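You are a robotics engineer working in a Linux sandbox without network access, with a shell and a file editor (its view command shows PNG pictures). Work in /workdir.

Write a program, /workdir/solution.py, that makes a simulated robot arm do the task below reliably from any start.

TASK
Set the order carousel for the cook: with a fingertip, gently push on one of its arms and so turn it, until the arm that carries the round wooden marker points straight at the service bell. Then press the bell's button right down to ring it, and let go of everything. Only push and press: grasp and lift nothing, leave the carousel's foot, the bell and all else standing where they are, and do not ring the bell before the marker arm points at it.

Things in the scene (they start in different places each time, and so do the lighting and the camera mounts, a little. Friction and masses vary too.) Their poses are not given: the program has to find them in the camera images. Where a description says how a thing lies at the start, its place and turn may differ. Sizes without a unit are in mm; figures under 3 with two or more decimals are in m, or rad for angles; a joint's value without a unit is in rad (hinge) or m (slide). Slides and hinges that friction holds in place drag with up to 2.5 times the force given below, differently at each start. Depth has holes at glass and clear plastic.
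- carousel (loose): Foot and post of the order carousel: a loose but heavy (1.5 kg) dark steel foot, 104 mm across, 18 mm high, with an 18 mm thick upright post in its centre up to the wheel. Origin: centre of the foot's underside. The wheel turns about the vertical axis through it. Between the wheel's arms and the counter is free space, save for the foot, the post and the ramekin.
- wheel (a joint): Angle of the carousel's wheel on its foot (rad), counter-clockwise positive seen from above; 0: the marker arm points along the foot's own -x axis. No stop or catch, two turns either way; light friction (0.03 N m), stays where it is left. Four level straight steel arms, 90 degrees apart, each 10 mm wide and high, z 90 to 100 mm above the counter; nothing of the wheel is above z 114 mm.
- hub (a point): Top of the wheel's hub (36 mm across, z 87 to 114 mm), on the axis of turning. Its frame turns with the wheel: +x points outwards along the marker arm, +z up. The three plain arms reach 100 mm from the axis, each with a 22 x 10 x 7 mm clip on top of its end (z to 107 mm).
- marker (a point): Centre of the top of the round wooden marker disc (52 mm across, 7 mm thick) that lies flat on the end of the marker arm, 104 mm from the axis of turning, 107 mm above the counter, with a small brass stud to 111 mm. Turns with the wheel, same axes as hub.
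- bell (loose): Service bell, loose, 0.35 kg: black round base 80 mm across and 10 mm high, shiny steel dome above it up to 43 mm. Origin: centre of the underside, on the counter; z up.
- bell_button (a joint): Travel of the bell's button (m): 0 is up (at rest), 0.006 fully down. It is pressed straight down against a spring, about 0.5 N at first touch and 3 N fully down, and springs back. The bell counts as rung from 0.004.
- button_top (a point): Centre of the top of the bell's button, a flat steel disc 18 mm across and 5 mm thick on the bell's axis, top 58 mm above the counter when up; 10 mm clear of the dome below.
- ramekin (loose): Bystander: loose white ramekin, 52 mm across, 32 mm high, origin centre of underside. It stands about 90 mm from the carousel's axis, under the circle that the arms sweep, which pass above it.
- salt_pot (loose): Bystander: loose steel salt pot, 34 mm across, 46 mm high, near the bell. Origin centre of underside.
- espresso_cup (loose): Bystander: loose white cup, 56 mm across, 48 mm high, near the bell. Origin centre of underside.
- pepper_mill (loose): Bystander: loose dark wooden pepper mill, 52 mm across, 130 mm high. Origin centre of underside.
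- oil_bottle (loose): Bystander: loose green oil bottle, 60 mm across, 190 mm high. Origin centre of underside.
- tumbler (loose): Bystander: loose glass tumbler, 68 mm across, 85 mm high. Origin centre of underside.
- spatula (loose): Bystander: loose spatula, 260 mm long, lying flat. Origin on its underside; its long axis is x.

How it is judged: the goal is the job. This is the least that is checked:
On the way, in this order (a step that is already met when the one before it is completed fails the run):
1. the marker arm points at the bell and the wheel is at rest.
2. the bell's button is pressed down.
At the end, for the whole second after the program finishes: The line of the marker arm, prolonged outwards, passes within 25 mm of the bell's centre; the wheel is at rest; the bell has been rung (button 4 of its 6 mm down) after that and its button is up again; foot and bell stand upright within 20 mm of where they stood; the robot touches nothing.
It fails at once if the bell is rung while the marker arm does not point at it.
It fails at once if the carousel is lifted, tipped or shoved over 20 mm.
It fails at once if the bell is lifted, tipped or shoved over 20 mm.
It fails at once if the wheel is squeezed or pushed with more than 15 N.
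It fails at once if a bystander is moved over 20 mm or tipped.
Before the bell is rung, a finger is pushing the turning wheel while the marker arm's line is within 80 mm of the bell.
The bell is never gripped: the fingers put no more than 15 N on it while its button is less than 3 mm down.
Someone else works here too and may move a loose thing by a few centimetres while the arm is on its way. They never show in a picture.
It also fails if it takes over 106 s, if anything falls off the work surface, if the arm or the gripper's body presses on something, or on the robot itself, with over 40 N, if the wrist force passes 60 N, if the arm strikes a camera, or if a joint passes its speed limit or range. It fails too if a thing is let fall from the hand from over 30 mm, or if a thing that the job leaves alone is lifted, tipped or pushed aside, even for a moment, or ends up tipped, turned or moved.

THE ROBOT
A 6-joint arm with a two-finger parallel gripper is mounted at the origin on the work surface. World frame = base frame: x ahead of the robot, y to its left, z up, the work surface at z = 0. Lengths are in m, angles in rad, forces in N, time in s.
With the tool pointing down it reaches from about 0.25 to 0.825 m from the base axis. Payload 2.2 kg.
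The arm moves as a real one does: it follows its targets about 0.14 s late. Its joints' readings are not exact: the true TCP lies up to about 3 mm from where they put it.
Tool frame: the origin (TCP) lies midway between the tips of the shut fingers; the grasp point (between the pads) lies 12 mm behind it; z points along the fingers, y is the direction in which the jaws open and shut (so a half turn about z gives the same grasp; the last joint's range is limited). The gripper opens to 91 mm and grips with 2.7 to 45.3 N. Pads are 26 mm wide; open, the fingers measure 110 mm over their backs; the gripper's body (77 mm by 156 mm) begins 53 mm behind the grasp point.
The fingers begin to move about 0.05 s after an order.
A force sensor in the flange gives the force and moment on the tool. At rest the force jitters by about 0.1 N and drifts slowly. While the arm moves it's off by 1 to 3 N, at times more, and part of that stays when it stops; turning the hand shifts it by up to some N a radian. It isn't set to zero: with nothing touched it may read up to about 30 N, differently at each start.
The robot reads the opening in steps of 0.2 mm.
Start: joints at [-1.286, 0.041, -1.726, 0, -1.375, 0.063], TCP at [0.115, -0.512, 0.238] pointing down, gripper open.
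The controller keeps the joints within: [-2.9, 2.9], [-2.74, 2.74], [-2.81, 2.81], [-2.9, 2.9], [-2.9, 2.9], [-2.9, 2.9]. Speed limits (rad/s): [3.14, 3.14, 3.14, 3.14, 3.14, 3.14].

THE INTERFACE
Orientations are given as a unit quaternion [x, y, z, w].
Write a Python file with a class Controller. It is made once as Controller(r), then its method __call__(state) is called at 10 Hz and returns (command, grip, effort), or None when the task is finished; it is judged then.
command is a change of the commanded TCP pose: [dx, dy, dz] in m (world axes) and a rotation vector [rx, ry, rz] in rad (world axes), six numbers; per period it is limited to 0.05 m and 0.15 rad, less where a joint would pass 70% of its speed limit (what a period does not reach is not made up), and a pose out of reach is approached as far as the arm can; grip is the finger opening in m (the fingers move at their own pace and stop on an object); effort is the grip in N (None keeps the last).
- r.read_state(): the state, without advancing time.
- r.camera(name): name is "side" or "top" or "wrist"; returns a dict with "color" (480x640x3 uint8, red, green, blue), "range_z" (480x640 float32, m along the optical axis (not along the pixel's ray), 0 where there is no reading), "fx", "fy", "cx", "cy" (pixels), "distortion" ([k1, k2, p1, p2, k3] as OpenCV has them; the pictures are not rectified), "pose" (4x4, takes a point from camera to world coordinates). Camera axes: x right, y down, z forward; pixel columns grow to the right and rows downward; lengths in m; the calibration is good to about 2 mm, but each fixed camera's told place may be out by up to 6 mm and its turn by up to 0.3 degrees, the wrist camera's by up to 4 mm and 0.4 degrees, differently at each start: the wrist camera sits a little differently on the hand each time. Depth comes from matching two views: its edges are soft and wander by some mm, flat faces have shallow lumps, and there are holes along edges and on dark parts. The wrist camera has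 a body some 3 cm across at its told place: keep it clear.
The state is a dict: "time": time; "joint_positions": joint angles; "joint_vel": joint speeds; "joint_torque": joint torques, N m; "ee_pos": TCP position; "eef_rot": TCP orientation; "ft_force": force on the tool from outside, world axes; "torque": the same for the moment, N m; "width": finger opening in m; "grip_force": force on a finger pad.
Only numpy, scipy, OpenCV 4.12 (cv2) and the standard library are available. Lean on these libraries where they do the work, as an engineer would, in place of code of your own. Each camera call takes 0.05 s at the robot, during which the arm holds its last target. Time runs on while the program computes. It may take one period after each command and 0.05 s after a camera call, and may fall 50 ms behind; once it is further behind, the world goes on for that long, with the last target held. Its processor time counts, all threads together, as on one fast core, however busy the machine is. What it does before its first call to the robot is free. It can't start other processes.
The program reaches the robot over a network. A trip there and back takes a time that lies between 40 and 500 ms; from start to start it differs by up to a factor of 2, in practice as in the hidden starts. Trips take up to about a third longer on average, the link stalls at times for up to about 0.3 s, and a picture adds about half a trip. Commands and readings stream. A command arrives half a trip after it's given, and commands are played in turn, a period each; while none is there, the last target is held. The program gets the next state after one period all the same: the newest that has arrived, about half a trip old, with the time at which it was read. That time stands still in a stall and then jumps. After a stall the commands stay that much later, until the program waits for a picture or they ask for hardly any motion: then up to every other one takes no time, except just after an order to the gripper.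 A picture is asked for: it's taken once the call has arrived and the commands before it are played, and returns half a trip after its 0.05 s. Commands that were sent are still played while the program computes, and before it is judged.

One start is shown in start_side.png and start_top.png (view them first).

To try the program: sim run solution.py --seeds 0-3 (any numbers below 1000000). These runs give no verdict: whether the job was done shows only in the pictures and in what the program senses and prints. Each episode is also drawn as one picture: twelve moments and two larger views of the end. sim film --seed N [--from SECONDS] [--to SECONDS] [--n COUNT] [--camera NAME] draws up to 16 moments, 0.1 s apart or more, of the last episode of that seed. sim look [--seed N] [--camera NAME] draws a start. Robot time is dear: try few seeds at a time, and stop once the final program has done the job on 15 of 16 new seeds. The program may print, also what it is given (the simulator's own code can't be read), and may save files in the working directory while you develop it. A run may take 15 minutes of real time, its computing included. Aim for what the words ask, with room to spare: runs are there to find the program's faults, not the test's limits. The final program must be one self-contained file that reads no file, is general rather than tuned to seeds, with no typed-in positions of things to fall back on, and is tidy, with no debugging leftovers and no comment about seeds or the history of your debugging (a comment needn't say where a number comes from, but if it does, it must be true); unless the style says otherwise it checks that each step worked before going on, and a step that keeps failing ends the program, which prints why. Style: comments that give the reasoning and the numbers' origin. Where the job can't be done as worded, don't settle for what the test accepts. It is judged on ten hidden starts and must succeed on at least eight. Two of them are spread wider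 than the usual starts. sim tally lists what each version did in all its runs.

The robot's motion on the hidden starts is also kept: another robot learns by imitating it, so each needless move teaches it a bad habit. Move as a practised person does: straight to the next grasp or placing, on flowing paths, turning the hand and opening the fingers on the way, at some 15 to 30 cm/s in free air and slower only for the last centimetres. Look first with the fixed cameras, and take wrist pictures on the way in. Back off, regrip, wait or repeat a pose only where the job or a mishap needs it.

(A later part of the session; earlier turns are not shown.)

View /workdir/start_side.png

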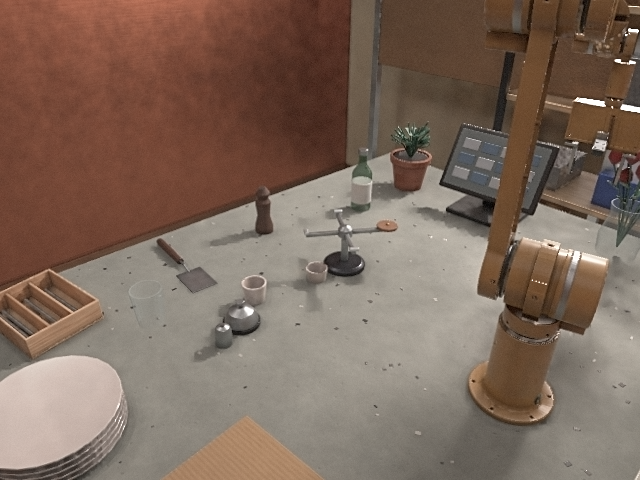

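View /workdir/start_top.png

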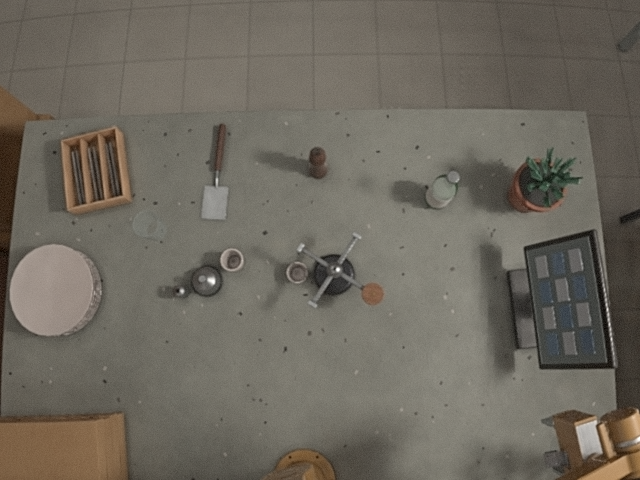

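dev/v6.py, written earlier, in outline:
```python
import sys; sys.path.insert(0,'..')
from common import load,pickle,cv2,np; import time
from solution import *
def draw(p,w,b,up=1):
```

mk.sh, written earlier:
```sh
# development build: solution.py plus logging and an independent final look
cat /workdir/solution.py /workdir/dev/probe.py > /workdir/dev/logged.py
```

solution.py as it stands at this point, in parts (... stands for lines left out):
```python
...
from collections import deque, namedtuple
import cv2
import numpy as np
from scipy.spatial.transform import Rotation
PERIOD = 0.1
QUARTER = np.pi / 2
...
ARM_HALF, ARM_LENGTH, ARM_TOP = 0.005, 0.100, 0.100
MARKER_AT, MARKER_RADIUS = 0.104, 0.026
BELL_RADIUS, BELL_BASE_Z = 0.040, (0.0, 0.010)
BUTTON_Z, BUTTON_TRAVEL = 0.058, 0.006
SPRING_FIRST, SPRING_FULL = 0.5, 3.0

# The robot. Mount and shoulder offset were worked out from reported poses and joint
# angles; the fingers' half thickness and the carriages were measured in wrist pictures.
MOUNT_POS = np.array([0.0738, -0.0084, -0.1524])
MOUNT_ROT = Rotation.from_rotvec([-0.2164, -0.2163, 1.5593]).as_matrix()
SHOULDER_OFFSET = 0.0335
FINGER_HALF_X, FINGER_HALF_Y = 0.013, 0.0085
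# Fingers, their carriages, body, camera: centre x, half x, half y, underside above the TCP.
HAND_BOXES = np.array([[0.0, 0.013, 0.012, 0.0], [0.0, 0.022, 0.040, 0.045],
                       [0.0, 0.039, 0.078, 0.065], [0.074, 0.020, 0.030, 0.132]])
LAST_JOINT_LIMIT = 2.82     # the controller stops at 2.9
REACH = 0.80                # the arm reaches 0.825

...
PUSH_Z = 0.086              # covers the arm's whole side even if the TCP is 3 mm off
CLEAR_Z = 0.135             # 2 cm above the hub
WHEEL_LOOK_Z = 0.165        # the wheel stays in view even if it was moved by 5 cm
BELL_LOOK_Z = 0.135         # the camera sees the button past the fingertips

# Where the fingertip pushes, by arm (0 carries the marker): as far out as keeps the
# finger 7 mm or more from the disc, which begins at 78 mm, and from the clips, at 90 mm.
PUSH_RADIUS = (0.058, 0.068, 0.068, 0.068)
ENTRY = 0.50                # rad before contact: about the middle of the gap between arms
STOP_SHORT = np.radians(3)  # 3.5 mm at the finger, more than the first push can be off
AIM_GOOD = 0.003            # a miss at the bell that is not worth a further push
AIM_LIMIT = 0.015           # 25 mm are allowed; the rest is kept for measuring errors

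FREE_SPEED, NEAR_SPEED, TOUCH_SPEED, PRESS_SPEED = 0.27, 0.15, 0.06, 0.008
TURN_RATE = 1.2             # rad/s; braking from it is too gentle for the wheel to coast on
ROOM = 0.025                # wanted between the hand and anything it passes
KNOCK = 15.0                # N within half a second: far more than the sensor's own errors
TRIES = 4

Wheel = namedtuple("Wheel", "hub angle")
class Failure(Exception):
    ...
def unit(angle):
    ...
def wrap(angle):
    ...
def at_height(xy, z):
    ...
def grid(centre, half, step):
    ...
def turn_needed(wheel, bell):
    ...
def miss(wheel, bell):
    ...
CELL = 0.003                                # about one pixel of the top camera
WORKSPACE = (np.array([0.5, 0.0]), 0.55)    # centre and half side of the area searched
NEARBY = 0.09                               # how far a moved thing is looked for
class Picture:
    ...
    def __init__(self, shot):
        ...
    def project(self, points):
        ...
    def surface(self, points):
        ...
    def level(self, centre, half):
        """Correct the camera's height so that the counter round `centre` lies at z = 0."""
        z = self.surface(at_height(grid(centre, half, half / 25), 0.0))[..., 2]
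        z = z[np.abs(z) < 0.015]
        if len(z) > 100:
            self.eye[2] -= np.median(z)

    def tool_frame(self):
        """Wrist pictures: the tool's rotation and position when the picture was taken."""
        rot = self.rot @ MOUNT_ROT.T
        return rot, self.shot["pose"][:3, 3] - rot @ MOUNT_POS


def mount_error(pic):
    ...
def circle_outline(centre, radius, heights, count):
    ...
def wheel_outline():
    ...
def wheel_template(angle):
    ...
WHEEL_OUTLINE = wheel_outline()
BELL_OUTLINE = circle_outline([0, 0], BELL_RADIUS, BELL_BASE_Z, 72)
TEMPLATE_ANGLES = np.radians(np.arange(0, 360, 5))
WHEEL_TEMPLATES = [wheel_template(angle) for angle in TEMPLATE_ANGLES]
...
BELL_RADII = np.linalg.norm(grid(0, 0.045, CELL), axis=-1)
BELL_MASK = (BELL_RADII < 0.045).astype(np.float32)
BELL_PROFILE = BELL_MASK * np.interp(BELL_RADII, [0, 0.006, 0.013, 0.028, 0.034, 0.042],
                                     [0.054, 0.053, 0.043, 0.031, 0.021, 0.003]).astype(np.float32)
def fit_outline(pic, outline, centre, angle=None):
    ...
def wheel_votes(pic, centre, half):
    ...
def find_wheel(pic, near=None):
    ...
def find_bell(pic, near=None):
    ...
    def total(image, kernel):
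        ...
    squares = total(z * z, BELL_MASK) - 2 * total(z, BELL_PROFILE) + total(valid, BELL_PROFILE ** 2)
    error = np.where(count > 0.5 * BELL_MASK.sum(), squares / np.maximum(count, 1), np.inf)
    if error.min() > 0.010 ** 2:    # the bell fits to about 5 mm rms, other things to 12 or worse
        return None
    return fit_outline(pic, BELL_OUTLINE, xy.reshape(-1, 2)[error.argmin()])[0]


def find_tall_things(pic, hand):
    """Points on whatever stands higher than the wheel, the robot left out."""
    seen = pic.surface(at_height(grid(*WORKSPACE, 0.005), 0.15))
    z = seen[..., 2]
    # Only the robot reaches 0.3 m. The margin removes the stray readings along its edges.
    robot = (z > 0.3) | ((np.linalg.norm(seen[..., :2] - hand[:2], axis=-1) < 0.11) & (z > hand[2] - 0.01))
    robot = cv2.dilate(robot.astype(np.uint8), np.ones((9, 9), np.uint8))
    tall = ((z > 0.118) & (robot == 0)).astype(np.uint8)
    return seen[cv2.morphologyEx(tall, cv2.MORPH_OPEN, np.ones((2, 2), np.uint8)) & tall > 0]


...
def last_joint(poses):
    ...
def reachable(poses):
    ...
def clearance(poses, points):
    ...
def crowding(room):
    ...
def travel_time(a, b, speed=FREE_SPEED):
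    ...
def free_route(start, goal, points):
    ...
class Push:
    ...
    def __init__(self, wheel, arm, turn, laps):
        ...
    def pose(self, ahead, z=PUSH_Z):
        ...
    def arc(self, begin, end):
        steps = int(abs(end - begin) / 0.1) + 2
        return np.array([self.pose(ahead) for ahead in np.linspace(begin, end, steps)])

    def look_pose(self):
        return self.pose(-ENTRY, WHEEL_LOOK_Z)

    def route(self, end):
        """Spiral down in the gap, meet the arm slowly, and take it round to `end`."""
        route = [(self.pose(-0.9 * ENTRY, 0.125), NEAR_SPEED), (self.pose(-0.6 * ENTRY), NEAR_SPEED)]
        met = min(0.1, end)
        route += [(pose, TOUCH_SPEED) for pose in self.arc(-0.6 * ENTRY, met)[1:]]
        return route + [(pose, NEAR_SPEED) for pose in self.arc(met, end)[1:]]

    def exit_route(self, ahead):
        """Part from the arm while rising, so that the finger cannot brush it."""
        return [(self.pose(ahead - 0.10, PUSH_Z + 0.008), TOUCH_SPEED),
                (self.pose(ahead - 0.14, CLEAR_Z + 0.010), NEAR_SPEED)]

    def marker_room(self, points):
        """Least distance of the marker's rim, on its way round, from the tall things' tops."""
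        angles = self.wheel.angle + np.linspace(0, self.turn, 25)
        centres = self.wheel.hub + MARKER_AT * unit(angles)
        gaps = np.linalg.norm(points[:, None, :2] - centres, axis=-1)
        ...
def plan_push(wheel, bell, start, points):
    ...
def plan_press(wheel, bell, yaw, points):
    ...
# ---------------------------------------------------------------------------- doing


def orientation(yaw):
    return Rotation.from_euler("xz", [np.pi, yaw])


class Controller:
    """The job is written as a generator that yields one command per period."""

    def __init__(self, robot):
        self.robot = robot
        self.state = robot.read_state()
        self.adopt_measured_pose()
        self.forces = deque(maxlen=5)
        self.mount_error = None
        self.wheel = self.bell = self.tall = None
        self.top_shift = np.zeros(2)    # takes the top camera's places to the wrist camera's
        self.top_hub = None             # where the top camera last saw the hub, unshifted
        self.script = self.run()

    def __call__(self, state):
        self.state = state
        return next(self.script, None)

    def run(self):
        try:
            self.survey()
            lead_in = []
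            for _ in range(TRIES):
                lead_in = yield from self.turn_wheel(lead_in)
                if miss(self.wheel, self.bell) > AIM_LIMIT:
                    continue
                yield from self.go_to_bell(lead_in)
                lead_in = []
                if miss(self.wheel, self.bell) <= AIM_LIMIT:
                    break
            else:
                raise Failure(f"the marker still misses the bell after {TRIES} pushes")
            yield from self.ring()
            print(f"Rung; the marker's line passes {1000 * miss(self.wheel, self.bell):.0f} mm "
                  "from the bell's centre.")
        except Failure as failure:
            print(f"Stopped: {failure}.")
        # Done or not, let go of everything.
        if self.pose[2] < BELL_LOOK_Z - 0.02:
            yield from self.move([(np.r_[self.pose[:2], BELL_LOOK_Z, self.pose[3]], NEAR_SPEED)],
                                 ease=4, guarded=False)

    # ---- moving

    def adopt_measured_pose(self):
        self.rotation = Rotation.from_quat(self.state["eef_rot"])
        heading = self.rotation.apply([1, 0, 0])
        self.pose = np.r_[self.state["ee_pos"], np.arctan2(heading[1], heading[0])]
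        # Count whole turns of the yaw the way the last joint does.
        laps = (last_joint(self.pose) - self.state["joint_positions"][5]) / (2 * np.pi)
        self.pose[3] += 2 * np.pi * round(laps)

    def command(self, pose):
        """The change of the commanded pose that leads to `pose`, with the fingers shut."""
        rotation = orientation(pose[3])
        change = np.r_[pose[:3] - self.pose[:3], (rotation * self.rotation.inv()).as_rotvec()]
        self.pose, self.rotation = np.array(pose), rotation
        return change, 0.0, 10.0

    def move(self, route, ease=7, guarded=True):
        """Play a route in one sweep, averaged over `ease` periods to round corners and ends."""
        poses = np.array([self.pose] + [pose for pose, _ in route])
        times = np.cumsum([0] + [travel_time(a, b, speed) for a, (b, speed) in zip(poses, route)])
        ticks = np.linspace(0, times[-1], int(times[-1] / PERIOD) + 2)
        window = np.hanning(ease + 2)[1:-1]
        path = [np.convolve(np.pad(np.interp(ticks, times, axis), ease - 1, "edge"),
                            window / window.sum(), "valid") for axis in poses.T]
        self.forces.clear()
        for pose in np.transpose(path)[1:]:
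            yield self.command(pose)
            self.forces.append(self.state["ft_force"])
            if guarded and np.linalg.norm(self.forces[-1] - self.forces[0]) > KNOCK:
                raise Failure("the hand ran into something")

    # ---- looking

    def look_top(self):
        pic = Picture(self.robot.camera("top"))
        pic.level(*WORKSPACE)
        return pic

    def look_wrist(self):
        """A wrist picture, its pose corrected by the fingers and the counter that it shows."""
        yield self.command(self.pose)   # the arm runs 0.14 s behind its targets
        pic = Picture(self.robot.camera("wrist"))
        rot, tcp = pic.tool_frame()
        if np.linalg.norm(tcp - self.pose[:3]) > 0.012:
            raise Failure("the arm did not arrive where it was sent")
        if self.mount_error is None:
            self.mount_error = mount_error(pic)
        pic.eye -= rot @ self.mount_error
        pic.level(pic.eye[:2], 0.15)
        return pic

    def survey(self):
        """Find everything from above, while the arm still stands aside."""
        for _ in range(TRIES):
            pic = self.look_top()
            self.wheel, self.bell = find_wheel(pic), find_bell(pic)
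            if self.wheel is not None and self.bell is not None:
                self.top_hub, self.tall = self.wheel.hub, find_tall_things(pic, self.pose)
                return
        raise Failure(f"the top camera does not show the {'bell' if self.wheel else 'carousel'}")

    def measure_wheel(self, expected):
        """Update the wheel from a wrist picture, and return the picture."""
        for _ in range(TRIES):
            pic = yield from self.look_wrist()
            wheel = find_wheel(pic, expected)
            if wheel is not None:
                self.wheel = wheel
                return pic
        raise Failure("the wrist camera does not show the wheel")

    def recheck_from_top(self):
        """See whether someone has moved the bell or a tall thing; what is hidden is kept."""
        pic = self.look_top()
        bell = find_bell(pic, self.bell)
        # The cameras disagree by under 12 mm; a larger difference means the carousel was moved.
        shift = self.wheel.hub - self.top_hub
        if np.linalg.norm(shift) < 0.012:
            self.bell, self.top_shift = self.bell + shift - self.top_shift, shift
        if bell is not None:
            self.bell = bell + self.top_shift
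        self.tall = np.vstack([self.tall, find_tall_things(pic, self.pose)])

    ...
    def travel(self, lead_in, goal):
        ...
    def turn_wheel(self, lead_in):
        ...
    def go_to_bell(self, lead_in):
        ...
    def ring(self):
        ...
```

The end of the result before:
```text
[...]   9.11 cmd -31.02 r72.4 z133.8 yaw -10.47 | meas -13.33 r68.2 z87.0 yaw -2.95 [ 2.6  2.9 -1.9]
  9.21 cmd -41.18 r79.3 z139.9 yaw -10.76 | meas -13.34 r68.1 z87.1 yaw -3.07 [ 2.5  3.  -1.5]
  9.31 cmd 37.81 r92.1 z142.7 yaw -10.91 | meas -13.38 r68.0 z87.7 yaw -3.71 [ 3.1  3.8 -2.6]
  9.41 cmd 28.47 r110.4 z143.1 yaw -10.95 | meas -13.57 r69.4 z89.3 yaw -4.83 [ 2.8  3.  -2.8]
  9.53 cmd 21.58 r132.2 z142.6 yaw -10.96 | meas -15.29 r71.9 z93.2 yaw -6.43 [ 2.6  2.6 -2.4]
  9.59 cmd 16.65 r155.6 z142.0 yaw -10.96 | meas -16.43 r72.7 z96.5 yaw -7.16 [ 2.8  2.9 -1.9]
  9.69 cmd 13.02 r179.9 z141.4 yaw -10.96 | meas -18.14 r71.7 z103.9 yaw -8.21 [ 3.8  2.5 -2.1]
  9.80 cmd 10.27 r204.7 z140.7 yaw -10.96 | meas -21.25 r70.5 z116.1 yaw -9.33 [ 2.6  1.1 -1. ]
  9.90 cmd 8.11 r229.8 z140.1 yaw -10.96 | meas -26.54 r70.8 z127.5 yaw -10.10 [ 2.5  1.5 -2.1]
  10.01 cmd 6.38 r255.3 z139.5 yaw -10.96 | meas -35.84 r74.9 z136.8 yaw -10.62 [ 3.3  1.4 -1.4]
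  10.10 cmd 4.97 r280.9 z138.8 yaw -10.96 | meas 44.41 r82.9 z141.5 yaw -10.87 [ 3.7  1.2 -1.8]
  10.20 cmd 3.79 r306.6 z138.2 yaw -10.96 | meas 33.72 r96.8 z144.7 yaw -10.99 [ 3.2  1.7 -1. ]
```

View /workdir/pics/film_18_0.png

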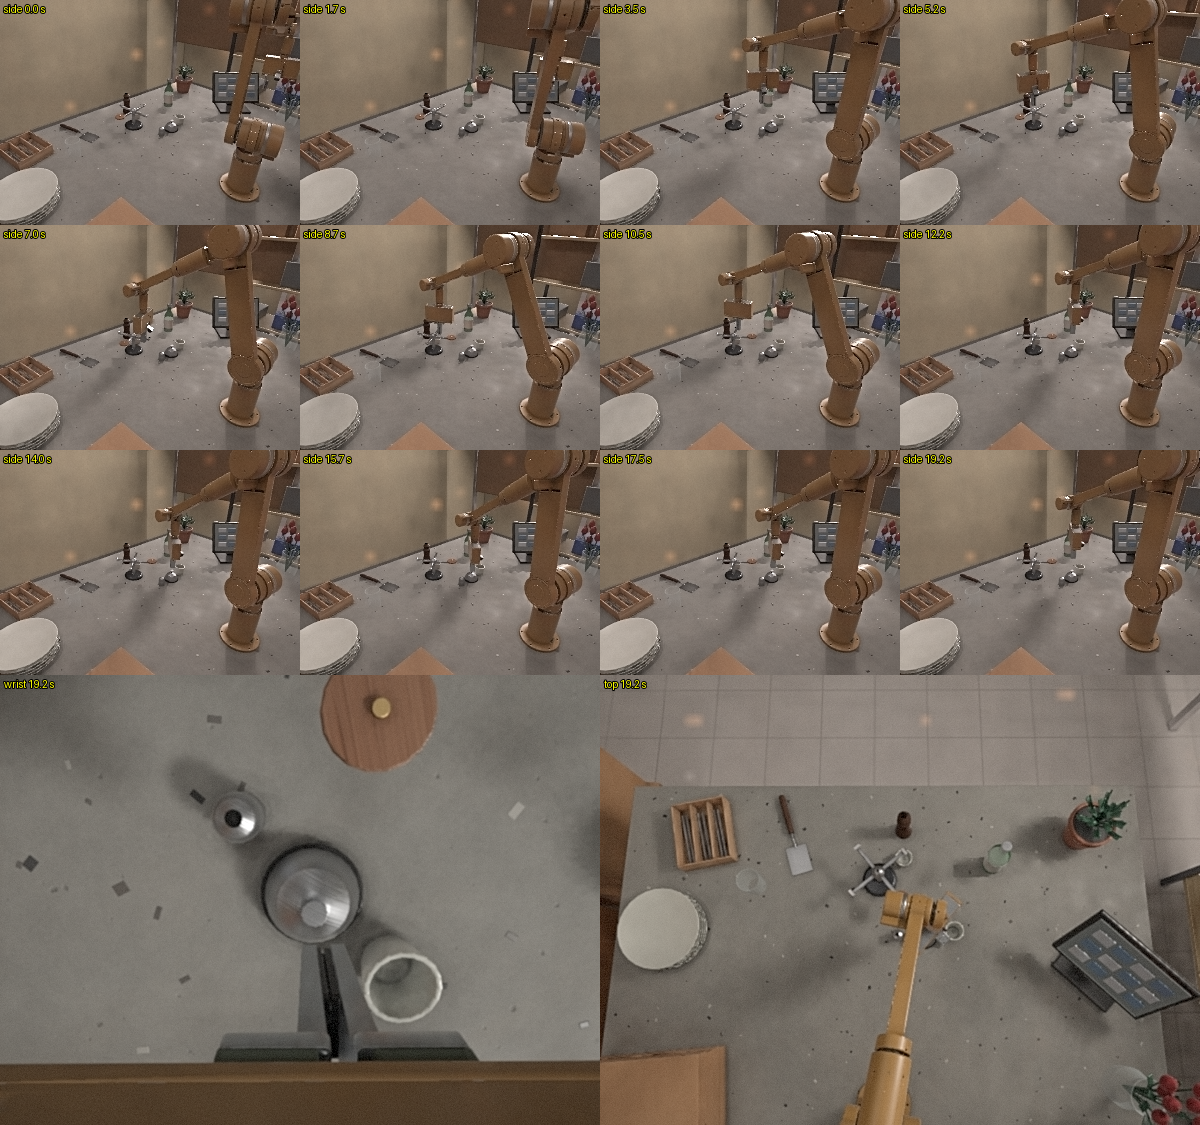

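```bash
cd /workdir; python3 - <<'E'
s=open('solution.py').read()
a=s.index('def find_tall_things')
s=s[:a]+'''def counter_shift(top, wrist):
    """What to add to the top camera's places to get the wrist camera's; None if unsure.

    The cameras may disagree by nearly as much as someone may move a thing, so the shift is
    read from the counter's speckles, which stay put.
    """
    step, span = 0.001, 0.024

    def speckles(pic, half):
        points = at_height(grid(wrist.eye[:2], half, step), 0.0)
        grey = cv2.remap(pic.color, pic.project(points)[0], None, cv2.INTER_LINEAR).mean(-1)
        covered = np.nan_to_num(pic.surface(points)[..., 2], nan=1) > 0.012
        covered = cv2.medianBlur(covered.astype(np.uint8), 5)
        bare = cv2.dilate(covered, np.ones((21, 21), np.uint8)) == 0
        # Speckles are some mm across: finer is noise, coarser is shadows.
        return bare * (cv2.GaussianBlur(grey, (0, 0), 1.5) - cv2.GaussianBlur(grey, (0, 0), 4))

    fit = cv2.matchTemplate(speckles(top, 0.16 + span), speckles(wrist, 0.16), cv2.TM_CCORR_NORMED)
    _, best, _, (j, i) = cv2.minMaxLoc(fit)
    rival = cv2.circle(fit, (j, i), 6, 0, -1).max()
    print(best,rival)
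    return span - step * np.array([i, j]) if best > 1.5 * rival else None


'''+s[a:]
open('solution.py','w').write(s)
E
cd dev; cat > v12.py <<'E'
from v6 import *
import glob
for f in sorted(glob.glob('runs/*.pkl')):
    log,pics=pickle.load(open(f,'rb'))
    T=Picture(pics[0][3]); T.level(*WORKSPACE); w=find_wheel(T); W=Picture(pics[1][3]); W.eye-=W.tool_frame()[0]@mount_error(W); W.level(W.eye[:2],.15)
    t=time.process_time(); s=counter_shift(T,W); print(f,s,find_wheel(W,w).hub-w.hub,round(time.process_time()-t,2))
E
python3 v12.py
```

```text
0.27489930391311646 0.07907025
runs/r_5431.pkl [ 0.003 -0.013] [ 0.0027 -0.0112] 0.32
0.390767365694046 0.087791346
runs/r_5432.pkl [-0.003  0.002] [-0.0011  0.0027] 0.28
0.2093130201101303 0.06843311
runs/r_5434.pkl [-0.007 -0.002] [-0.0074 -0.0016] 0.29
0.524722695350647 0.2646475
runs/r_5435.pkl [-0.007 -0.003] [-0.0071 -0.0042] 0.34
```

```bash
cd /workdir/dev; cat > v13.py <<'E'
from v6 import *
import sys
for f in sys.argv[1:]:
    log,pics=pickle.load(open('runs/r_%s.pkl'%f,'rb')); print(f)
    i=[k for k,l in enumerate(log) if l[0][2]<.08][0]; f0=np.median([l[1]['ft_force'][2] for l in log[i:i+8]])
    print(' | '.join('%.1f c%.1f m%.1f F%.1f'%(s['time'],p[2]*1e3,s['ee_pos'][2]*1e3,s['ft_force'][2]-f0) for p,s in log[i:]))
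E
python3 v13.py 5431 5434 5432
```

```text
5431
13.7 c72.8 m135.8 F0.0 | 13.8 c67.4 m134.5 F-0.5 | 13.9 c64.7 m131.4 F-0.2 | 14.0 c64.0 m126.6 F0.7 | 14.0 c64.0 m125.0 F0.3 | 14.1 c64.0 m113.1 F-0.0 | 14.3 c64.0 m90.8 F0.1 | 14.4 c64.0 m84.2 F-0.2 | 14.5 c64.0 m73.7 F-1.0 | 14.6 c63.4 m68.9 F-0.5 | 14.7 c62.6 m67.0 F-0.5 | 14.8 c61.8 m65.5 F-0.6 | 14.9 c61.0 m65.1 F-0.3 | 15.0 c60.2 m65.0 F-0.2 | 15.1 c59.5 m65.0 F-0.3 | 15.2 c59.5 m65.0 F-0.3 | 15.2 c59.5 m65.0 F-0.4 | 15.4 c58.7 m64.2 F-0.2 | 15.5 c58.0 m63.5 F-0.1 | 15.6 c57.2 m62.6 F-0.5 | 15.7 c56.4 m61.9 F-0.4 | 15.8 c55.6 m61.0 F-0.6 | 15.9 c55.0 m60.5 F-0.9 | 16.0 c54.8 m60.3 F-0.6 | 16.1 c54.7 m60.2 F-0.4 | 16.2 c54.2 m59.7 F-0.5 | 16.3 c53.7 m59.2 F0.2 | 16.4 c52.9 m58.2 F0.3 | 16.5 c52.8 m57.6 F0.8 | 16.6 c52.8 m56.8 F1.1 | 16.7 c52.8 m56.2 F1.6 | 16.8 c52.8 m56.0 F1.9 | 16.9 c52.8 m55.9 F1.8 | 17.0 c52.8 m55.7 F1.9 | 17.1 c52.8 m55.3 F1.9 | 17.2 c52.6 m54.7 F2.3 | 17.3 c52.4 m53.9 F2.6 | 17.4 c52.4 m53.8 F2.4 | 17.5 c52.2 m53.8 F2.4 | 17.6 c52.2 m53.7 F2.6 | 17.7 c52.2 m53.7 F2.4 | 17.8 c52.2 m53.6 F2.5 | 17.9 c52.2 m53.6 F2.6 | 18.0 c52.2 m53.5 F2.7 | 18.1 c52.2 m53.4 F2.7 | 18.2 c52.2 m53.4 F2.8 | 18.3 c52.2 m53.3 F3.3 | 18.4 c52.2 m53.3 F3.4 | 18.5 c52.2 m53.3 F3.6 | 18.6 c52.2 m53.3 F3.5 | 18.7 c52.2 m53.3 F3.5 | 18.8 c52.1 m53.1 F6.0 | 18.9 c54.0 m53.1 F6.7 | 19.0 c60.9 m53.1 F6.5 | 19.0 c72.8 m53.1 F6.7 | 19.1 c86.7 m53.1 F6.6 | 19.3 c100.5 m53.1 F6.6 | 19.4 c114.3 m53.1 F6.5 | 19.5 c126.2 m53.1 F6.6 | 19.6 c133.1 m53.1 F6.6 | 19.7 c135.0 m53.8 F1.7 | 19.8 c135.0 m59.8 F-1.3
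5434
13.5 c72.8 m129.3 F0.5 | 13.6 c67.4 m119.0 F-0.7 | 13.7 c64.7 m109.0 F-0.3 | 13.8 c64.0 m100.4 F0.5 | 13.9 c64.0 m86.8 F0.1 | 14.0 c64.0 m80.7 F0.6 | 14.1 c64.0 m72.1 F-0.1 | 14.2 c63.2 m67.6 F-0.1 | 14.3 c62.4 m66.3 F-0.1 | 14.4 c61.6 m65.2 F-0.2 | 14.5 c60.8 m65.0 F0.3 | 14.6 c60.0 m65.0 F0.1 | 14.7 c59.4 m64.9 F-0.0 | 14.8 c58.7 m64.2 F0.2 | 14.9 c57.9 m63.1 F-0.4 | 15.0 c57.1 m62.2 F-0.0 | 15.1 c56.3 m61.6 F0.1 | 15.2 c55.5 m60.7 F0.3 | 15.3 c54.7 m60.2 F0.2 | 15.4 c53.9 m59.4 F0.1 | 15.5 c53.2 m58.7 F0.3 | 15.6 c52.4 m57.9 F0.7 | 15.7 c52.3 m57.1 F1.1 | 15.8 c52.1 m56.7 F0.9 | 15.9 c51.3 m55.5 F1.3 | 16.0 c51.3 m55.0 F2.1 | 16.1 c51.3 m54.3 F2.4 | 16.2 c51.3 m53.5 F2.7 | 16.3 c51.3 m53.2 F3.0 | 16.4 c51.3 m53.0 F3.0 | 16.5 c51.3 m52.7 F6.6 | 16.6 c53.2 m52.7 F6.4 | 16.7 c60.2 m52.7 F6.5 | 16.8 c72.2 m52.6 F6.6 | 16.9 c86.2 m52.6 F6.6 | 17.0 c100.1 m52.7 F6.6 | 17.1 c114.1 m52.7 F6.7 | 17.2 c126.1 m52.9 F2.5 | 17.3 c133.1 m57.2 F-0.0 | 17.4 c135.0 m66.7 F-2.2 | 17.5 c135.0 m77.1 F-1.8
5432
13.9 c72.8 m135.7 F0.0 | 14.1 c67.4 m133.2 F0.7 | 14.2 c64.7 m124.6 F0.3 | 14.3 c64.0 m113.0 F-0.4 | 14.3 c64.0 m105.1 F0.2 | 14.4 c64.0 m96.1 F-0.1 | 14.5 c64.0 m86.8 F-0.0 | 14.6 c64.0 m76.9 F-0.7 | 14.8 c64.0 m70.3 F-0.3 | 14.8 c63.2 m67.1 F-0.1 | 14.9 c62.4 m65.3 F-0.1 | 14.9 c61.6 m65.3 F-0.1 | 15.1 c60.8 m65.0 F-0.2 | 15.2 c60.0 m65.0 F-0.0 | 15.4 c59.5 m65.0 F-0.1 | 15.5 c59.5 m65.0 F-0.3 | 15.5 c59.2 m64.7 F-0.3 | 15.7 c58.4 m63.7 F0.4 | 15.7 c57.6 m62.8 F-0.2 | 15.8 c56.8 m62.1 F0.1 | 15.9 c56.2 m61.7 F-0.1 | 16.0 c55.6 m61.1 F0.4 | 16.2 c54.8 m60.3 F-0.2 | 16.3 c54.6 m60.1 F0.5 | 16.3 c54.2 m59.7 F0.0 | 16.5 c53.4 m58.8 F0.6 | 16.6 c53.0 m58.0 F0.7 | 16.7 c52.7 m57.4 F0.9 | 16.8 c52.4 m56.8 F1.1 | 16.9 c51.8 m56.0 F1.0 | 17.0 c51.8 m55.6 F1.7 | 17.1 c51.8 m55.4 F1.9 | 17.1 c51.8 m55.1 F2.2 | 17.2 c51.8 m54.3 F2.5 | 17.3 c51.8 m53.9 F2.6 | 17.4 c51.8 m53.6 F3.0 | 17.5 c51.8 m53.2 F2.7 | 17.6 c51.8 m52.8 F4.2 | 17.7 c51.8 m52.8 F4.4 | 17.8 c51.8 m52.8 F4.4 | 17.9 c51.8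 m52.8 F4.5 | 18.1 c51.8 m52.8 F4.4 | 18.2 c51.8 m52.8 F5.1 | 18.2 c53.7 m52.8 F4.9 | 18.3 c60.6 m52.8 F5.0 | 18.4 c72.6 m52.8 F5.0 | 18.5 c86.4 m52.8 F5.5 | 18.6 c100.3 m52.7 F7.5 | 18.8 c114.2 m52.7 F7.5 | 18.8 c126.1 m52.7 F7.5 | 18.9 c133.1 m52.7 F7.5 | 19.0 c135.0 m54.6 F2.0 | 19.2 c135.0 m65.1 F-2.6
```

```bash
cd /workdir; python3 - <<'E'
s=open('solution.py').read()
def rep(a,b,n=1):
    global s
    assert s.count(a)==n,a
    s=s.replace(a,b)
def between(a,b,new):
    global s
    i=s.index(a); j=s.index(b,i) if b else len(s); s=s[:i]+new+s[j:]
rep("    print(best,rival)\n","")
rep("step, span = 0.001, 0.024","step, span = 0.0015, 0.024")
rep("np.ones((21, 21), np.uint8)","np.ones((15, 15), np.uint8)")
rep("cv2.GaussianBlur(grey, (0, 0), 1.5) - cv2.GaussianBlur(grey, (0, 0), 4)","cv2.GaussianBlur(grey, (0, 0), 1.0) - cv2.GaussianBlur(grey, (0, 0), 2.7)")
rep("speckles(top, 0.16 + span), speckles(wrist, 0.16)","speckles(top, 0.15 + span), speckles(wrist, 0.15)")
rep("(j, i), 6, 0, -1","(j, i), 4, 0, -1")
rep("best > 1.5 * rival","best > 1.3 * rival")
rep("FINGER_HALF_X, FINGER_HALF_Y = 0.013, 0.0085","FINGER_HALF_X, FINGER_HALF_Y = 0.013, 0.0105")
between("STOP_SHORT =","AIM_LIMIT","""STOP_SHORT = 0.008          # rad, the usual error of a push: too little is easier to mend
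AIM_GOOD = 0.007            # a miss at the bell that is not worth a further nudge
""")
rep("FREE_SPEED, NEAR_SPEED, TOUCH_SPEED, PRESS_SPEED = 0.27, 0.15, 0.06, 0.008","FREE_SPEED, NEAR_SPEED, TOUCH_SPEED, FINE_SPEED, PRESS_SPEED = 0.27, 0.15, 0.06, 0.025, 0.012")
between("    def route(self, end):","    def exit_route",'''    def route(self, end):
        """Spiral down in the gap, meet the arm gently, and take it round to `end`.

        The last centimetre is slow, so that the arm, which trails by some mm, catches up.
        """
        route = [(self.pose(-0.9 * ENTRY, 0.125), NEAR_SPEED), (self.pose(-0.6 * ENTRY), NEAR_SPEED)]
        marks = [-0.6 * ENTRY, min(0.1, end - 0.15), end - 0.15, end]
        for begin, finish, speed in zip(marks, marks[1:], (TOUCH_SPEED, NEAR_SPEED, FINE_SPEED)):
            route += [(pose, speed) for pose in self.arc(begin, finish)[1:]]
        return route

''')
between("class Controller:","    # ---- moving",'''class Controller:
    """The job is written as a generator that yields one command per period."""

    def __init__(self, robot):
        self.robot = robot
        self.state = robot.read_state()
        self.history = deque(maxlen=100)
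        # The commanded pose, with whole turns of the yaw counted as the last joint has them.
        self.rotation = Rotation.from_quat(self.state["eef_rot"])
        heading = self.rotation.apply([1, 0, 0])
        self.pose = np.r_[self.state["ee_pos"], np.arctan2(heading[1], heading[0])]
        laps = (last_joint(self.pose) - self.state["joint_positions"][5]) / (2 * np.pi)
        self.pose[3] += 2 * np.pi * round(laps)
        self.wheel = self.bell = self.tall = self.overview = None
        self.mount_error = None         # of the wrist camera, in tool axes
        self.top_shift = None           # takes the top camera's places to the wrist camera's
        self.script = self.run()

    def __call__(self, state):
        self.state = state
        self.history.append(state)
        return next(self.script, None)

    def run(self):
        try:
            yield from self.do_job()
            print(f"Rung. The marker's line passes {1000 * miss(self.wheel, self.bell):.0f} mm "
                  "from the bell's centre.")
        except Failure as failure:
            print(f"Stopped: {failure}.")
        # Done or not, let go of everything.
        if self.pose[2] < BELL_LOOK_Z - 0.02:
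            yield from self.move(self.way_up(), ease=4, guarded=False)

    def do_job(self):
        self.survey()
        # The way out of one step is played together with the way to the next, without a stop.
        lead_in = []
        for _ in range(TRIES):
            if not self.aimed():
                lead_in = yield from self.turn_wheel(lead_in)
            if self.aimed():
                yield from self.go_to_bell(lead_in)
                lead_in = []
            if self.aimed():
                if (yield from self.ring()):
                    return
                lead_in = self.way_up()
        raise Failure("the button's end stop was not felt" if self.aimed()
                      else "the marker still misses the bell")

    def aimed(self):
        return miss(self.wheel, self.bell) <= AIM_LIMIT

''')
between("    def adopt_measured_pose","    def command","")
between("        self.forces.clear()","    # ---- looking",'''        for count, pose in enumerate(np.transpose(path)[1:]):
            yield self.command(pose)
            if guarded and count >= 5:
                if np.linalg.norm(self.state["ft_force"] - self.history[-6]["ft_force"]) > KNOCK:
                    raise Failure("the hand ran into something")

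    def settle(self, periods):
        for _ in range(periods):
            yield self.command(self.pose)

    def way_up(self):
        return [(np.r_[self.pose[:2], BELL_LOOK_Z, self.pose[3]], NEAR_SPEED)]

    def end_of(self, route):
        return route[-1][0] if route else self.pose

    def travel(self, lead_in, goal):
        yield from self.move(lead_in + free_route(self.end_of(lead_in), goal, self.tall))

''')
rep('''        pic.level(*WORKSPACE)
        return pic
''','''        pic.level(*WORKSPACE)
        if self.top_shift is not None:
            pic.eye[:2] += self.top_shift
        return pic
''')
rep("        yield self.command(self.pose)   # the arm runs 0.14 s behind its targets","        yield from self.settle(1)       # the arm runs 0.14 s behind its targets")
rep("self.top_hub, self.tall = self.wheel.hub, find_tall_things(pic, self.pose)","self.overview, self.tall = pic, find_tall_things(pic, self.pose)")
between("    def recheck_from_top",None,'''    def align_top_camera(self, close_up, top_hub):
        """Bring what the top camera saw, and will see, into line with the wrist camera."""
        shift = counter_shift(self.overview, close_up)
        if shift is None:
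            # The hub does as well, unless it differs by more than the cameras' errors explain.
            shift = self.wheel.hub - top_hub
            shift = shift * (np.linalg.norm(shift) < 0.016)
        self.top_shift = shift
        self.bell = self.bell + shift
        self.tall[:, :2] += shift

    def look_for_changes(self):
        """A new top picture. Tall things are only ever added: the arm may hide some."""
        pic = self.look_top()
        self.tall = np.vstack([self.tall, find_tall_things(pic, self.pose)])
        return pic

    # ---- the steps

    def turn_wheel(self, lead_in):
        """Push the wheel to the aim, and return the way out of it."""
        push = plan_push(self.wheel, self.bell, self.end_of(lead_in), self.tall)
        for _ in range(TRIES):
            yield from self.travel(lead_in, push.look_pose())
            lead_in = []
            close_up = yield from self.measure_wheel(self.wheel)
            if self.top_shift is None:
                self.align_top_camera(close_up, push.wheel.hub)
            bell = find_bell(self.look_for_changes(), self.bell)
            if bell is not None:
                self.bell = bell
            push = plan_push(self.wheel, self.bell, self.pose, self.tall)
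            if abs(push.look_pose()[3] - self.pose[3]) < QUARTER / 2:
                break       # still the same gap, as it is unless things were moved
        else:
            raise Failure("the carousel does not stay where it was seen")

        ahead = abs(push.turn) - STOP_SHORT
        route = push.route(ahead)
        if np.linalg.norm(push.look_pose()[:2] - self.pose[:2]) > 0.015:
            route.insert(0, (push.pose(-ENTRY, CLEAR_Z), NEAR_SPEED))   # over the gap first
        yield from self.move(route)
        yield from self.settle(1)
        close_up = yield from self.measure_wheel(
            Wheel(push.wheel.hub, push.wheel.angle + push.way * ahead))

        # The finger lies against the arm, so from here the wheel follows it degree for degree.
        # `reached` is how far round the finger really was when the picture was taken.
        trailing = self.pose[:2] - close_up.tool_frame()[1][:2]
        reached = ahead + push.way * trailing @ unit(self.pose[3] + QUARTER) / PUSH_RADIUS[push.arm]
        left = push.way * turn_needed(self.wheel, self.bell)
        if miss(self.wheel, self.bell) > AIM_GOOD and 0 < left < 0.3:
            if reachable(push.pose(reached + left)):
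                ahead = reached + left
                yield from self.move([(push.pose(ahead), FINE_SPEED)], ease=3)
                yield from self.settle(2)
        self.wheel = Wheel(self.wheel.hub, self.wheel.angle + push.way * max(ahead - reached, 0))
        return push.exit_route(ahead)

    def go_to_bell(self, lead_in):
        """Go above the bell, and there measure bell and wheel as they now stand."""
        yaw = self.end_of(lead_in)[3]
        yield from self.travel(lead_in, plan_press(self.wheel, self.bell, yaw, self.tall))
        for _ in range(TRIES):
            bell = find_bell((yield from self.look_wrist()), self.bell)
            if bell is not None:
                break
        else:
            raise Failure("the wrist camera does not show the bell")
        self.bell = bell
        seen = find_wheel(self.look_for_changes(), self.wheel)
        # From the top the wheel is good to about a degree, so the close-up stands unless the
        # wheel has clearly changed since.
        if seen is not None and (np.linalg.norm(seen.hub - self.wheel.hub) > 0.008
                                 or abs(wrap(seen.angle - self.wheel.angle)) > np.radians(1.7)):
            self.wheel = seen

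    def ring(self):
        """Press the button; True once its end stop has been felt."""
        above = plan_press(self.wheel, self.bell, self.pose[3], self.tall)
        route = [(above, NEAR_SPEED)] if abs(above[3] - self.pose[3]) > 0.01 else []
        # The TCP's height is good to 3 mm, so this ends short of the end stop in any case.
        for height, speed in ((0.040, NEAR_SPEED), (0.010, 0.10), (-0.002, FINE_SPEED)):
            route.append((np.r_[self.bell, BUTTON_Z + height, above[3]], speed))
        yield from self.move(route, ease=5)

        # The readings are up to a second old, so stopping on force alone would bear down hard.
        # The spring's force tells how much travel is left; never aim more than 2 mm past that,
        # which the arm's give (about 6 N/mm, measured) turns into some 10 N.
        lowest = BUTTON_Z - BUTTON_TRAVEL - 0.006
        for _ in range(round(5 / PERIOD)):
            heights, forces = np.transpose([(s["ee_pos"][2], s["ft_force"][2]) for s in self.history])
            felt = forces[-2:] - np.median(forces[heights > BUTTON_Z + 0.0035][-5:])
            if felt.min() > SPRING_FULL + 2:
                return heights[-1] < BUTTON_Z       # any higher, it is not the end stop
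            if heights[-1] < lowest + 0.0015:
                break
            left = np.interp(felt.mean(), [SPRING_FIRST, SPRING_FULL], [0.8 * BUTTON_TRAVEL, 0])
            target = self.pose.copy()
            target[2] = np.clip(max(heights[-1] - left - 0.002, lowest),
                                target[2] - PRESS_SPEED * PERIOD, target[2])
            yield self.command(target)
        return False
''')
open('solution.py','w').write(s)
E
cd dev; python3 v12.py; cat >> probe.py <<'E'
_cs=counter_shift
def counter_shift(a,b):
    x=_cs(a,b); print('  shift',x); return x
E
sh mk.sh; cd ..; sim run dev/logged.py --seeds 4-9
```

```text
runs/r_5431.pkl [ 0.003 -0.012] [ 0.0027 -0.0112] 0.22
runs/r_5432.pkl [-0.003   0.0015] [-0.0011  0.0027] 0.23
runs/r_5434.pkl [-0.006  -0.0015] [-0.0074 -0.0016] 0.18
runs/r_5435.pkl [-0.0075 -0.003 ] [-0.0071 -0.0042] 0.23
seed 4: ran (20.55 s, 0.07 s of it while the program computed)
  peaks (forces smoothed over 0.04 s; joint_speed as a share of its limit): {'wrist_N': 10.87, 'joint_speed': 0.43}
  printed:
      t0.0 fixed wheel (array([0.545 , 0.2098]), 82.13) dz 0.0043
      t0.0 fixed bell [ 0.4898 -0.0692]
      plan arm 1 turn 176.7 room 0.060 aim 258.81
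      mount [0.0016 0.0008 0.    ]
      t4.5 wrist wheel (array([0.5467, 0.2098]), 82.8) dz -0.0009
      shift [ 0.003 -0.003]
      t4.5 fixed bell [ 0.4924 -0.0718]
      plan arm 1 turn 176.3 room 0.060 aim 259.09
      t10.5 wrist wheel (array([0.5465, 0.2084]), 257.94) dz -0.0007
      t13.4 wrist bell [ 0.4928 -0.073 ]
      t13.4 fixed wheel (array([0.5477, 0.2076]), 257.48) dz 0.0042
    Rung. The marker's line passes 3 mm from the bell's centre.
      end t18.8 id 9177
seed 5: ran (19.23 s, 0.14 s of it while the program computed)
  peaks (forces smoothed over 0.04 s; joint_speed as a share of its limit): {'wrist_N': 12.45, 'joint_speed': 0.43}
  printed:
      t0.0 fixed wheel (array([ 0.5759, -0.171 ]), 308.1) dz 0.0041
      t0.0 fixed bell [0.465  0.2386]
      plan arm 2 turn 157.0 room 0.060 aim 105.14
      mount [0.0027 0.0025 0.    ]
      t3.7 wrist wheel (array([ 0.5772, -0.1708]), 308.62) dz 0.0013
      shift [-0.0015 -0.003 ]
      t3.7 fixed bell [0.463  0.2354]
      plan arm 2 turn 157.1 room 0.060 aim 105.69
      t9.2 wrist wheel (array([ 0.5758, -0.1688]), 105.23) dz 0.0007
      t12.9 wrist bell [0.463  0.2333]
      t12.9 fixed wheel (array([ 0.5747, -0.1716]), 103.4) dz 0.0042
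    Rung. The marker's line passes 15 mm from the bell's centre.
      end t17.6 id 9178
seed 6: ran (20.07 s, 0.07 s of it while the program computed)
  peaks (forces smoothed over 0.04 s; joint_speed as a share of its limit): {'wrist_N': 8.5, 'joint_speed': 0.42}
  printed:
      t0.0 fixed wheel (array([0.605 , 0.0316]), 48.85) dz 0.0043
      t0.0 fixed bell [ 0.439  -0.0789]
      plan arm 1 turn 164.8 room 0.060 aim 213.65
      mount [-0.0002  0.0024  0.    ]
      t4.1 wrist wheel (array([0.606, 0.03 ]), 48.62) dz -0.0047
      shift [ 0.0015 -0.0015]
      t4.1 fixed bell [ 0.4401 -0.0798]
      plan arm 1 turn 164.9 room 0.060 aim 213.50
      t10.0 wrist wheel (array([0.6037, 0.0312]), 213.33) dz -0.0047
      t13.2 wrist bell [ 0.437  -0.0777]
      t13.2 fixed wheel (array([0.6075, 0.0298]), 213.4) dz 0.0045
    Rung. The marker's line passes 3 mm from the bell's centre.
      end t18.3 id 9180
seed 7: ran (17.71 s, 0.08 s of it while the program computed)
  peaks (forces smoothed over 0.04 s; joint_speed as a share of its limit): {'wrist_N': 14.11, 'joint_speed': 0.33}
  printed:
      t0.0 fixed wheel (array([ 0.5303, -0.2378]), 119.24) dz 0.0063
      t0.0 fixed bell [0.4887 0.0921]
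      plan arm 0 turn -22.1 room 0.060 aim 97.19
      mount [ 0.0002 -0.0002  0.    ]
      t3.1 wrist wheel (array([ 0.527, -0.234]), 120.37) dz -0.0029
      shift [-0.0015  0.0015]
      t3.1 fixed bell [0.4873 0.0939]
      plan arm 0 turn -23.5 room 0.060 aim 96.90
      t7.0 wrist wheel (array([ 0.529 , -0.2334]), 99.15) dz -0.0031
      t10.6 wrist bell [0.4889 0.0913]
      t10.6 fixed wheel (array([ 0.5283, -0.2365]), 96.28) dz 0.0061
    Rung. The marker's line passes 1 mm from the bell's centre.
      end t15.9 id 9179
seed 8: ran (20.37 s, 0.05 s of it while the program computed)
  peaks (forces smoothed over 0.04 s; joint_speed as a share of its limit): {'wrist_N': 9.2, 'joint_speed': 0.39}
  printed:
      t0.0 fixed wheel (array([0.5888, 0.1049]), 155.09) dz -0.0014
      t0.0 fixed bell [ 0.4588 -0.1511]
      plan arm 1 turn 88.0 room 0.060 aim 243.09
      mount [-0.0005 -0.0006  0.    ]
      t4.0 wrist wheel (array([0.586 , 0.1045]), 155.53) dz -0.0037
      shift [-0.003  -0.0015]
      t4.0 fixed bell [ 0.4556 -0.1526]
      plan arm 1 turn 87.6 room 0.060 aim 243.11
      t9.0 wrist wheel (array([0.5868, 0.1053]), 240.92) dz -0.0041
      t12.6 wrist bell [ 0.4579 -0.1521]
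      t12.6 fixed wheel (array([0.5859, 0.1036]), 242.43) dz -0.0015
    Rung. The marker's line passes 2 mm from the bell's centre.
      end t18.6 id 10173
seed 9: ran (22.22 s, 0.05 s of it while the program computed)
  peaks (forces smoothed over 0.04 s; joint_speed as a share of its limit): {'wrist_N': 13.53, 'joint_speed': 0.42}
  printed:
      t0.0 fixed wheel (array([ 0.62  , -0.1638]), 289.01) dz 0.0018
      t0.0 fixed bell [0.486  0.2034]
      plan arm 3 turn -179.0 room 0.057 aim 110.05
      mount [0.0001 0.0024 0.    ]
      t3.5 wrist wheel (array([ 0.6106, -0.1661]), 290.16) dz -0.0024
      shift [-0.009  -0.0045]
      t3.5 fixed bell [0.477  0.1993]
      plan arm 3 turn -180.1 room 0.056 aim 110.08
      t10.0 wrist wheel (array([ 0.6125, -0.168 ]), 112.36) dz -0.0033
      t14.1 wrist bell [0.4775 0.1963]
      t14.1 fixed wheel (array([ 0.6113, -0.1681]), 108.95) dz 0.0016
    Rung. The marker's line passes 1 mm from the bell's centre.
      end t20.3 id 10176
seed 4 drawn, picture: /workdir/pics/film_24_4.png
seed 5 drawn, picture: /workdir/pics/film_24_5.png
seed 6 drawn, picture: /workdir/pics/film_24_6.png
seed 7 drawn, picture: /workdir/pics/film_24_7.png
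seed 8 drawn, picture: /workdir/pics/film_24_8.png
seed 9 drawn, picture: /workdir/pics/film_24_9.png
6 run
```

```bash
cd /workdir/dev; cat > v14.py <<'E'
from v6 import *
import glob
from scipy.optimize import least_squares
def circ(p,c,R,z,fn,rng=.004):
    c=np.array(c)
    for it in range(2):
        n=unit(np.arange(90)*np.pi/45); o=np.linspace(-rng,rng,81); f=((p.eye[:2]-c-R*n)*n).sum(1)>0
        X=at_height(c+n[:,None]*(R+o)[:,None],np.where(f,z[0],z[1])[:,None]); v=fn(cv2.remap(p.color,p.project(X)[0],None,cv2.INTER_CUBIC)); g=cv2.GaussianBlur(np.gradient(v,axis=1),(21,1),5); d=o[g.argmax(1)]
        s=least_squares(lambda x:n@x[:2]+x[2]-d,[0,0,0],loss='cauchy',f_scale=.0005).x; c=c+s[:2]
    return c
def indep(p,w):
    m=circ(p,w.hub+.104*unit(w.angle),.026,(.101,.106),lambda c:c[...,2]-c[...,0]); f=circ(p,w.hub,.052,(.001,.012),lambda c:c.mean(-1))
    return np.degrees(wrap(np.arctan2(*(m-f)[::-1])-w.angle)),np.linalg.norm(m-f),f-w.hub
def speck(pic,c,half,a):
    pts=at_height(grid(0,half,.001)@np.array([unit(a),unit(a+QUARTER)])+c,0.); g=cv2.remap(pic.color,pic.project(pts)[0],None,1).mean(-1)
    bare=cv2.dilate(cv2.medianBlur((np.nan_to_num(pic.surface(pts)[...,2],nan=1)>.012).astype(np.uint8),5),np.ones((21,21),np.uint8))==0
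    return bare*(cv2.GaussianBlur(g,(0,0),1.5)-cv2.GaussianBlur(g,(0,0),4))
if __name__=='__main__':
  for f in sorted(glob.glob('runs/*.pkl')):
    log,pics=pickle.load(open(f,'rb'))
    T=Picture(pics[0][3]); T.level(*WORKSPACE); w=find_wheel(T); W=Picture(pics[1][3]); W.eye-=W.tool_frame()[0]@mount_error(W); W.level(W.eye[:2],.15); w1=find_wheel(W,w)
    A=np.radians(np.arange(-2,2.1,.25)); big=speck(T,W.eye[:2],.22,0.); sc=np.array([cv2.matchTemplate(big,speck(W,W.eye[:2],.2,a),cv2.TM_CCORR_NORMED).max() for a in A]); k=np.clip(sc.argmax(),3,len(A)-4); q=np.polyfit(A[k-3:k+4],sc[k-3:k+4],2)
    E=Picture(pics[-1][3]); E.level(*WORKSPACE); we=find_wheel(E)
    print(f,'ang %.0f wrist-top %.2f'%(np.degrees(w.angle),np.degrees(wrap(w1.angle-w.angle))),'speckle rot %.2f'%np.degrees(-q[1]/2/q[0]),'top indep-fit %.2f %.4f %s'%indep(T,w),'| end %.2f %.4f %s'%indep(E,we) if we else '')
E
python3 v14.py
```

```text
runs/r_10173.pkl ang 155 wrist-top 0.44 speckle rot 0.58 top indep-fit -0.17 0.1035 [-0.0007 -0.0008] | end 0.37 0.1042 [-0.0011 -0.0004]
runs/r_10176.pkl ang 289 wrist-top 1.15 speckle rot 0.65 top indep-fit 0.62 0.1054 [0.0001 0.0013] | end 0.08 0.1035 [-0.0002  0.0013]
runs/r_5431.pkl ang 50 wrist-top 0.66 speckle rot 0.67 top indep-fit -0.66 0.1033 [-0.0013  0.0013] | end -0.91 0.1027 [-0.0016  0.0012]
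runs/r_5432.pkl ang 217 wrist-top 0.78 speckle rot 0.51 top indep-fit 0.79 0.1032 [-0.0005  0.0004] | end -0.22 0.1033 [-0.001   0.0011]
runs/r_5434.pkl ang 98 wrist-top 0.62 speckle rot 0.90 top indep-fit -0.71 0.1045 [-0.0027  0.0001] | end -0.91 0.1008 [-0.0013 -0.0008]
runs/r_5435.pkl ang 154 wrist-top 0.48 speckle rot 0.60 top indep-fit -0.01 0.1042 [-0.0003 -0.0005] | end 0.12 0.1037 [-0.0012 -0.0014]
runs/r_9177.pkl ang 82 wrist-top 0.67 speckle rot 1.10 top indep-fit -0.85 0.1047 [-0.0016  0.0006] | end 0.21 0.1019 [-0.0013  0.0003]
runs/r_9178.pkl ang 308 wrist-top 0.53 speckle rot 0.73 top indep-fit 0.00 0.1063 [0.0001 0.0031] | end 0.62 0.1035 [0.0003 0.0006]
runs/r_9179.pkl ang 119 wrist-top 1.12 speckle rot 0.59 top indep-fit 0.10 0.1040 [-0.0011  0.0017] | end -0.06 0.1037 [-0.0015  0.0017]
runs/r_9180.pkl ang 49 wrist-top -0.23 speckle rot 0.82 top indep-fit -1.40 0.1050 [-0.002  -0.0001] | end 0.40 0.1029 [-0.002  -0.0002]
```

```bash
cd /workdir; python3 - <<'E'
s=open('solution.py').read()
def rep(a,b,n=1):
    global s
    assert s.count(a)==n,a
    s=s.replace(a,b)
def between(a,b,new):
    global s
    i=s.index(a); j=s.index(b,i) if b else len(s); s=s[:i]+new+s[j:]
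between("def counter_shift","    def speckles",'''def register(top, wrist):
    """Shift and turn of the counter in a wrist picture against a top one; None if unsure.

    The cameras may disagree by nearly as much as someone may move a thing, so this is read
    from the counter's speckles, which stay put. The turn is about the wrist camera's place.
    """
    step, span, half = 0.0015, 0.024, 0.18

''')
between("    fit = cv2.matchTemplate(speckles","def find_tall_things",'''    wide, patch = speckles(top, half + span), speckles(wrist, half)
    middle = ((len(patch) - 1) / 2,) * 2
    degrees = np.linspace(-1.6, 1.6, 17)
    turned = [cv2.warpAffine(patch, cv2.getRotationMatrix2D(middle, -d, 1), patch.shape) for d in degrees]
    fit = np.array([cv2.matchTemplate(wide, t, cv2.TM_CCORR) / cv2.norm(t) for t in turned])
    k, i, j = map(int, np.unravel_index(fit.argmax(), fit.shape))
    best = fit[k, i, j]
    rival = cv2.circle(fit[k], (j, i), 4, 0, -1).max()
    if not best > 1.3 * rival:
        return None
    return span - step * np.array([i, j]), np.radians(degrees[k])


''')
rep("cv2.TM_CCORR) / cv2.norm(t) for t in turned","cv2.TM_CCORR_NORMED) for t in turned")
rep("        rot = self.rot @ MOUNT_ROT.T\n","        rot = self.shot[\"pose\"][:3, :3] @ MOUNT_ROT.T\n")
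rep('''    def tool_frame(self):''','''    def turn(self, angle):
        """Turn the camera about the vertical."""
        self.rot = Rotation.from_euler("z", angle).as_matrix() @ self.rot

    def tool_frame(self):''')
rep('''        self.mount_error = None         # of the wrist camera, in tool axes
''','''        self.mount_error = None         # of the wrist camera's place, in tool axes
        self.mount_turn = 0.0           # of the wrist camera's heading
''')
between("        if self.mount_error is None:","    def survey",'''        pic.level(pic.eye[:2], 0.15)
        if self.mount_error is None:
            self.calibrate(pic)
        else:
            pic.turn(-self.mount_turn)
            pic.eye -= rot @ self.mount_error
        return pic

    def calibrate(self, pic):
        """Bring fingers, wrist camera and top camera into line, from the first wrist picture.

        The heading is taken from the top camera, which also gives the direction to the bell.
        The place is taken from the fingers, because they do the touching.
        """
        shift, self.mount_turn = register(self.overview, pic) or (None, 0.0)
        pic.turn(-self.mount_turn)
        self.mount_error = mount_error(pic)
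        correction = -pic.tool_frame()[0] @ self.mount_error
        pic.eye += correction
        if shift is not None:
            self.top_shift = shift + correction[:2]
        else:
            # The hub does as well, unless it differs by more than the cameras' errors explain.
            shift = (find_wheel(pic, self.wheel) or self.wheel).hub - self.wheel.hub
            self.top_shift = shift * (np.linalg.norm(shift) < 0.016)
        self.bell = self.bell + self.top_shift
        self.tall[:, :2] += self.top_shift

''')
between("    def align_top_camera","    def look_for_changes","")
rep('''            close_up = yield from self.measure_wheel(self.wheel)
            if self.top_shift is None:
                self.align_top_camera(close_up, push.wheel.hub)
''','''            yield from self.measure_wheel(self.wheel)
''')
rep('''        if self.top_shift is not None:
            pic.eye[:2] += self.top_shift
''','''        pic.eye[:2] += self.top_shift
''')
rep("self.top_shift = None           #","self.top_shift = np.zeros(2)    #")
open('solution.py','w').write(s)
p=open('dev/probe.py').read().replace('counter_shift','register').replace("print('  shift',x)","print('  shift',x and (x[0],round(np.degrees(x[1]),2)))"); open('dev/probe.py','w').write(p)
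E
cd dev; cat > v12.py <<'E'
from v6 import *
import glob
for f in sorted(glob.glob('runs/*.pkl')):
    log,pics=pickle.load(open(f,'rb'))
    T=Picture(pics[0][3]); T.level(*WORKSPACE); w=find_wheel(T); W=Picture(pics[1][3]); W.level(W.eye[:2],.15)
    t=time.process_time(); s,a=register(T,W); t=time.process_time()-t; W.turn(-a); w1=find_wheel(W,w); print(f,s,round(np.degrees(a),2),w1.hub-w.hub,round(np.degrees(wrap(w1.angle-w.angle)),2),round(t,2))
E
python3 v12.py
```

```text
runs/r_10173.pkl [-0.003  0.   ] 0.8 [-0.0038 -0.0004] -0.32 0.22
runs/r_10176.pkl [-0.0075 -0.006 ] 0.6 [-0.0076 -0.0037] 0.6 0.22
runs/r_5431.pkl [ 0.0045 -0.0105] 0.4 [ 0.0041 -0.009 ] 0.23 0.23
runs/r_5432.pkl [-0.0015  0.    ] 0.4 [-0.0006  0.0014] 0.34 0.23
runs/r_5434.pkl [-0.009 -0.003] 0.6 [-0.0106 -0.0028] -0.07 0.25
runs/r_5435.pkl [-0.009 -0.003] 0.6 [-0.0103 -0.0022] -0.07 0.23
runs/r_9177.pkl [ 0.0045 -0.003 ] 0.8 [ 0.0022 -0.0013] -0.14 0.26
runs/r_9178.pkl [-0.0015 -0.0045] 1.0 [-0.0008 -0.0026] -0.39 0.22
runs/r_9179.pkl [-0.003   0.0015] 0.6 [-0.0027  0.0039] 0.53 0.25
runs/r_9180.pkl [ 0.     -0.0015] 0.6 [-0.0013 -0.002 ] -0.76 0.22
```

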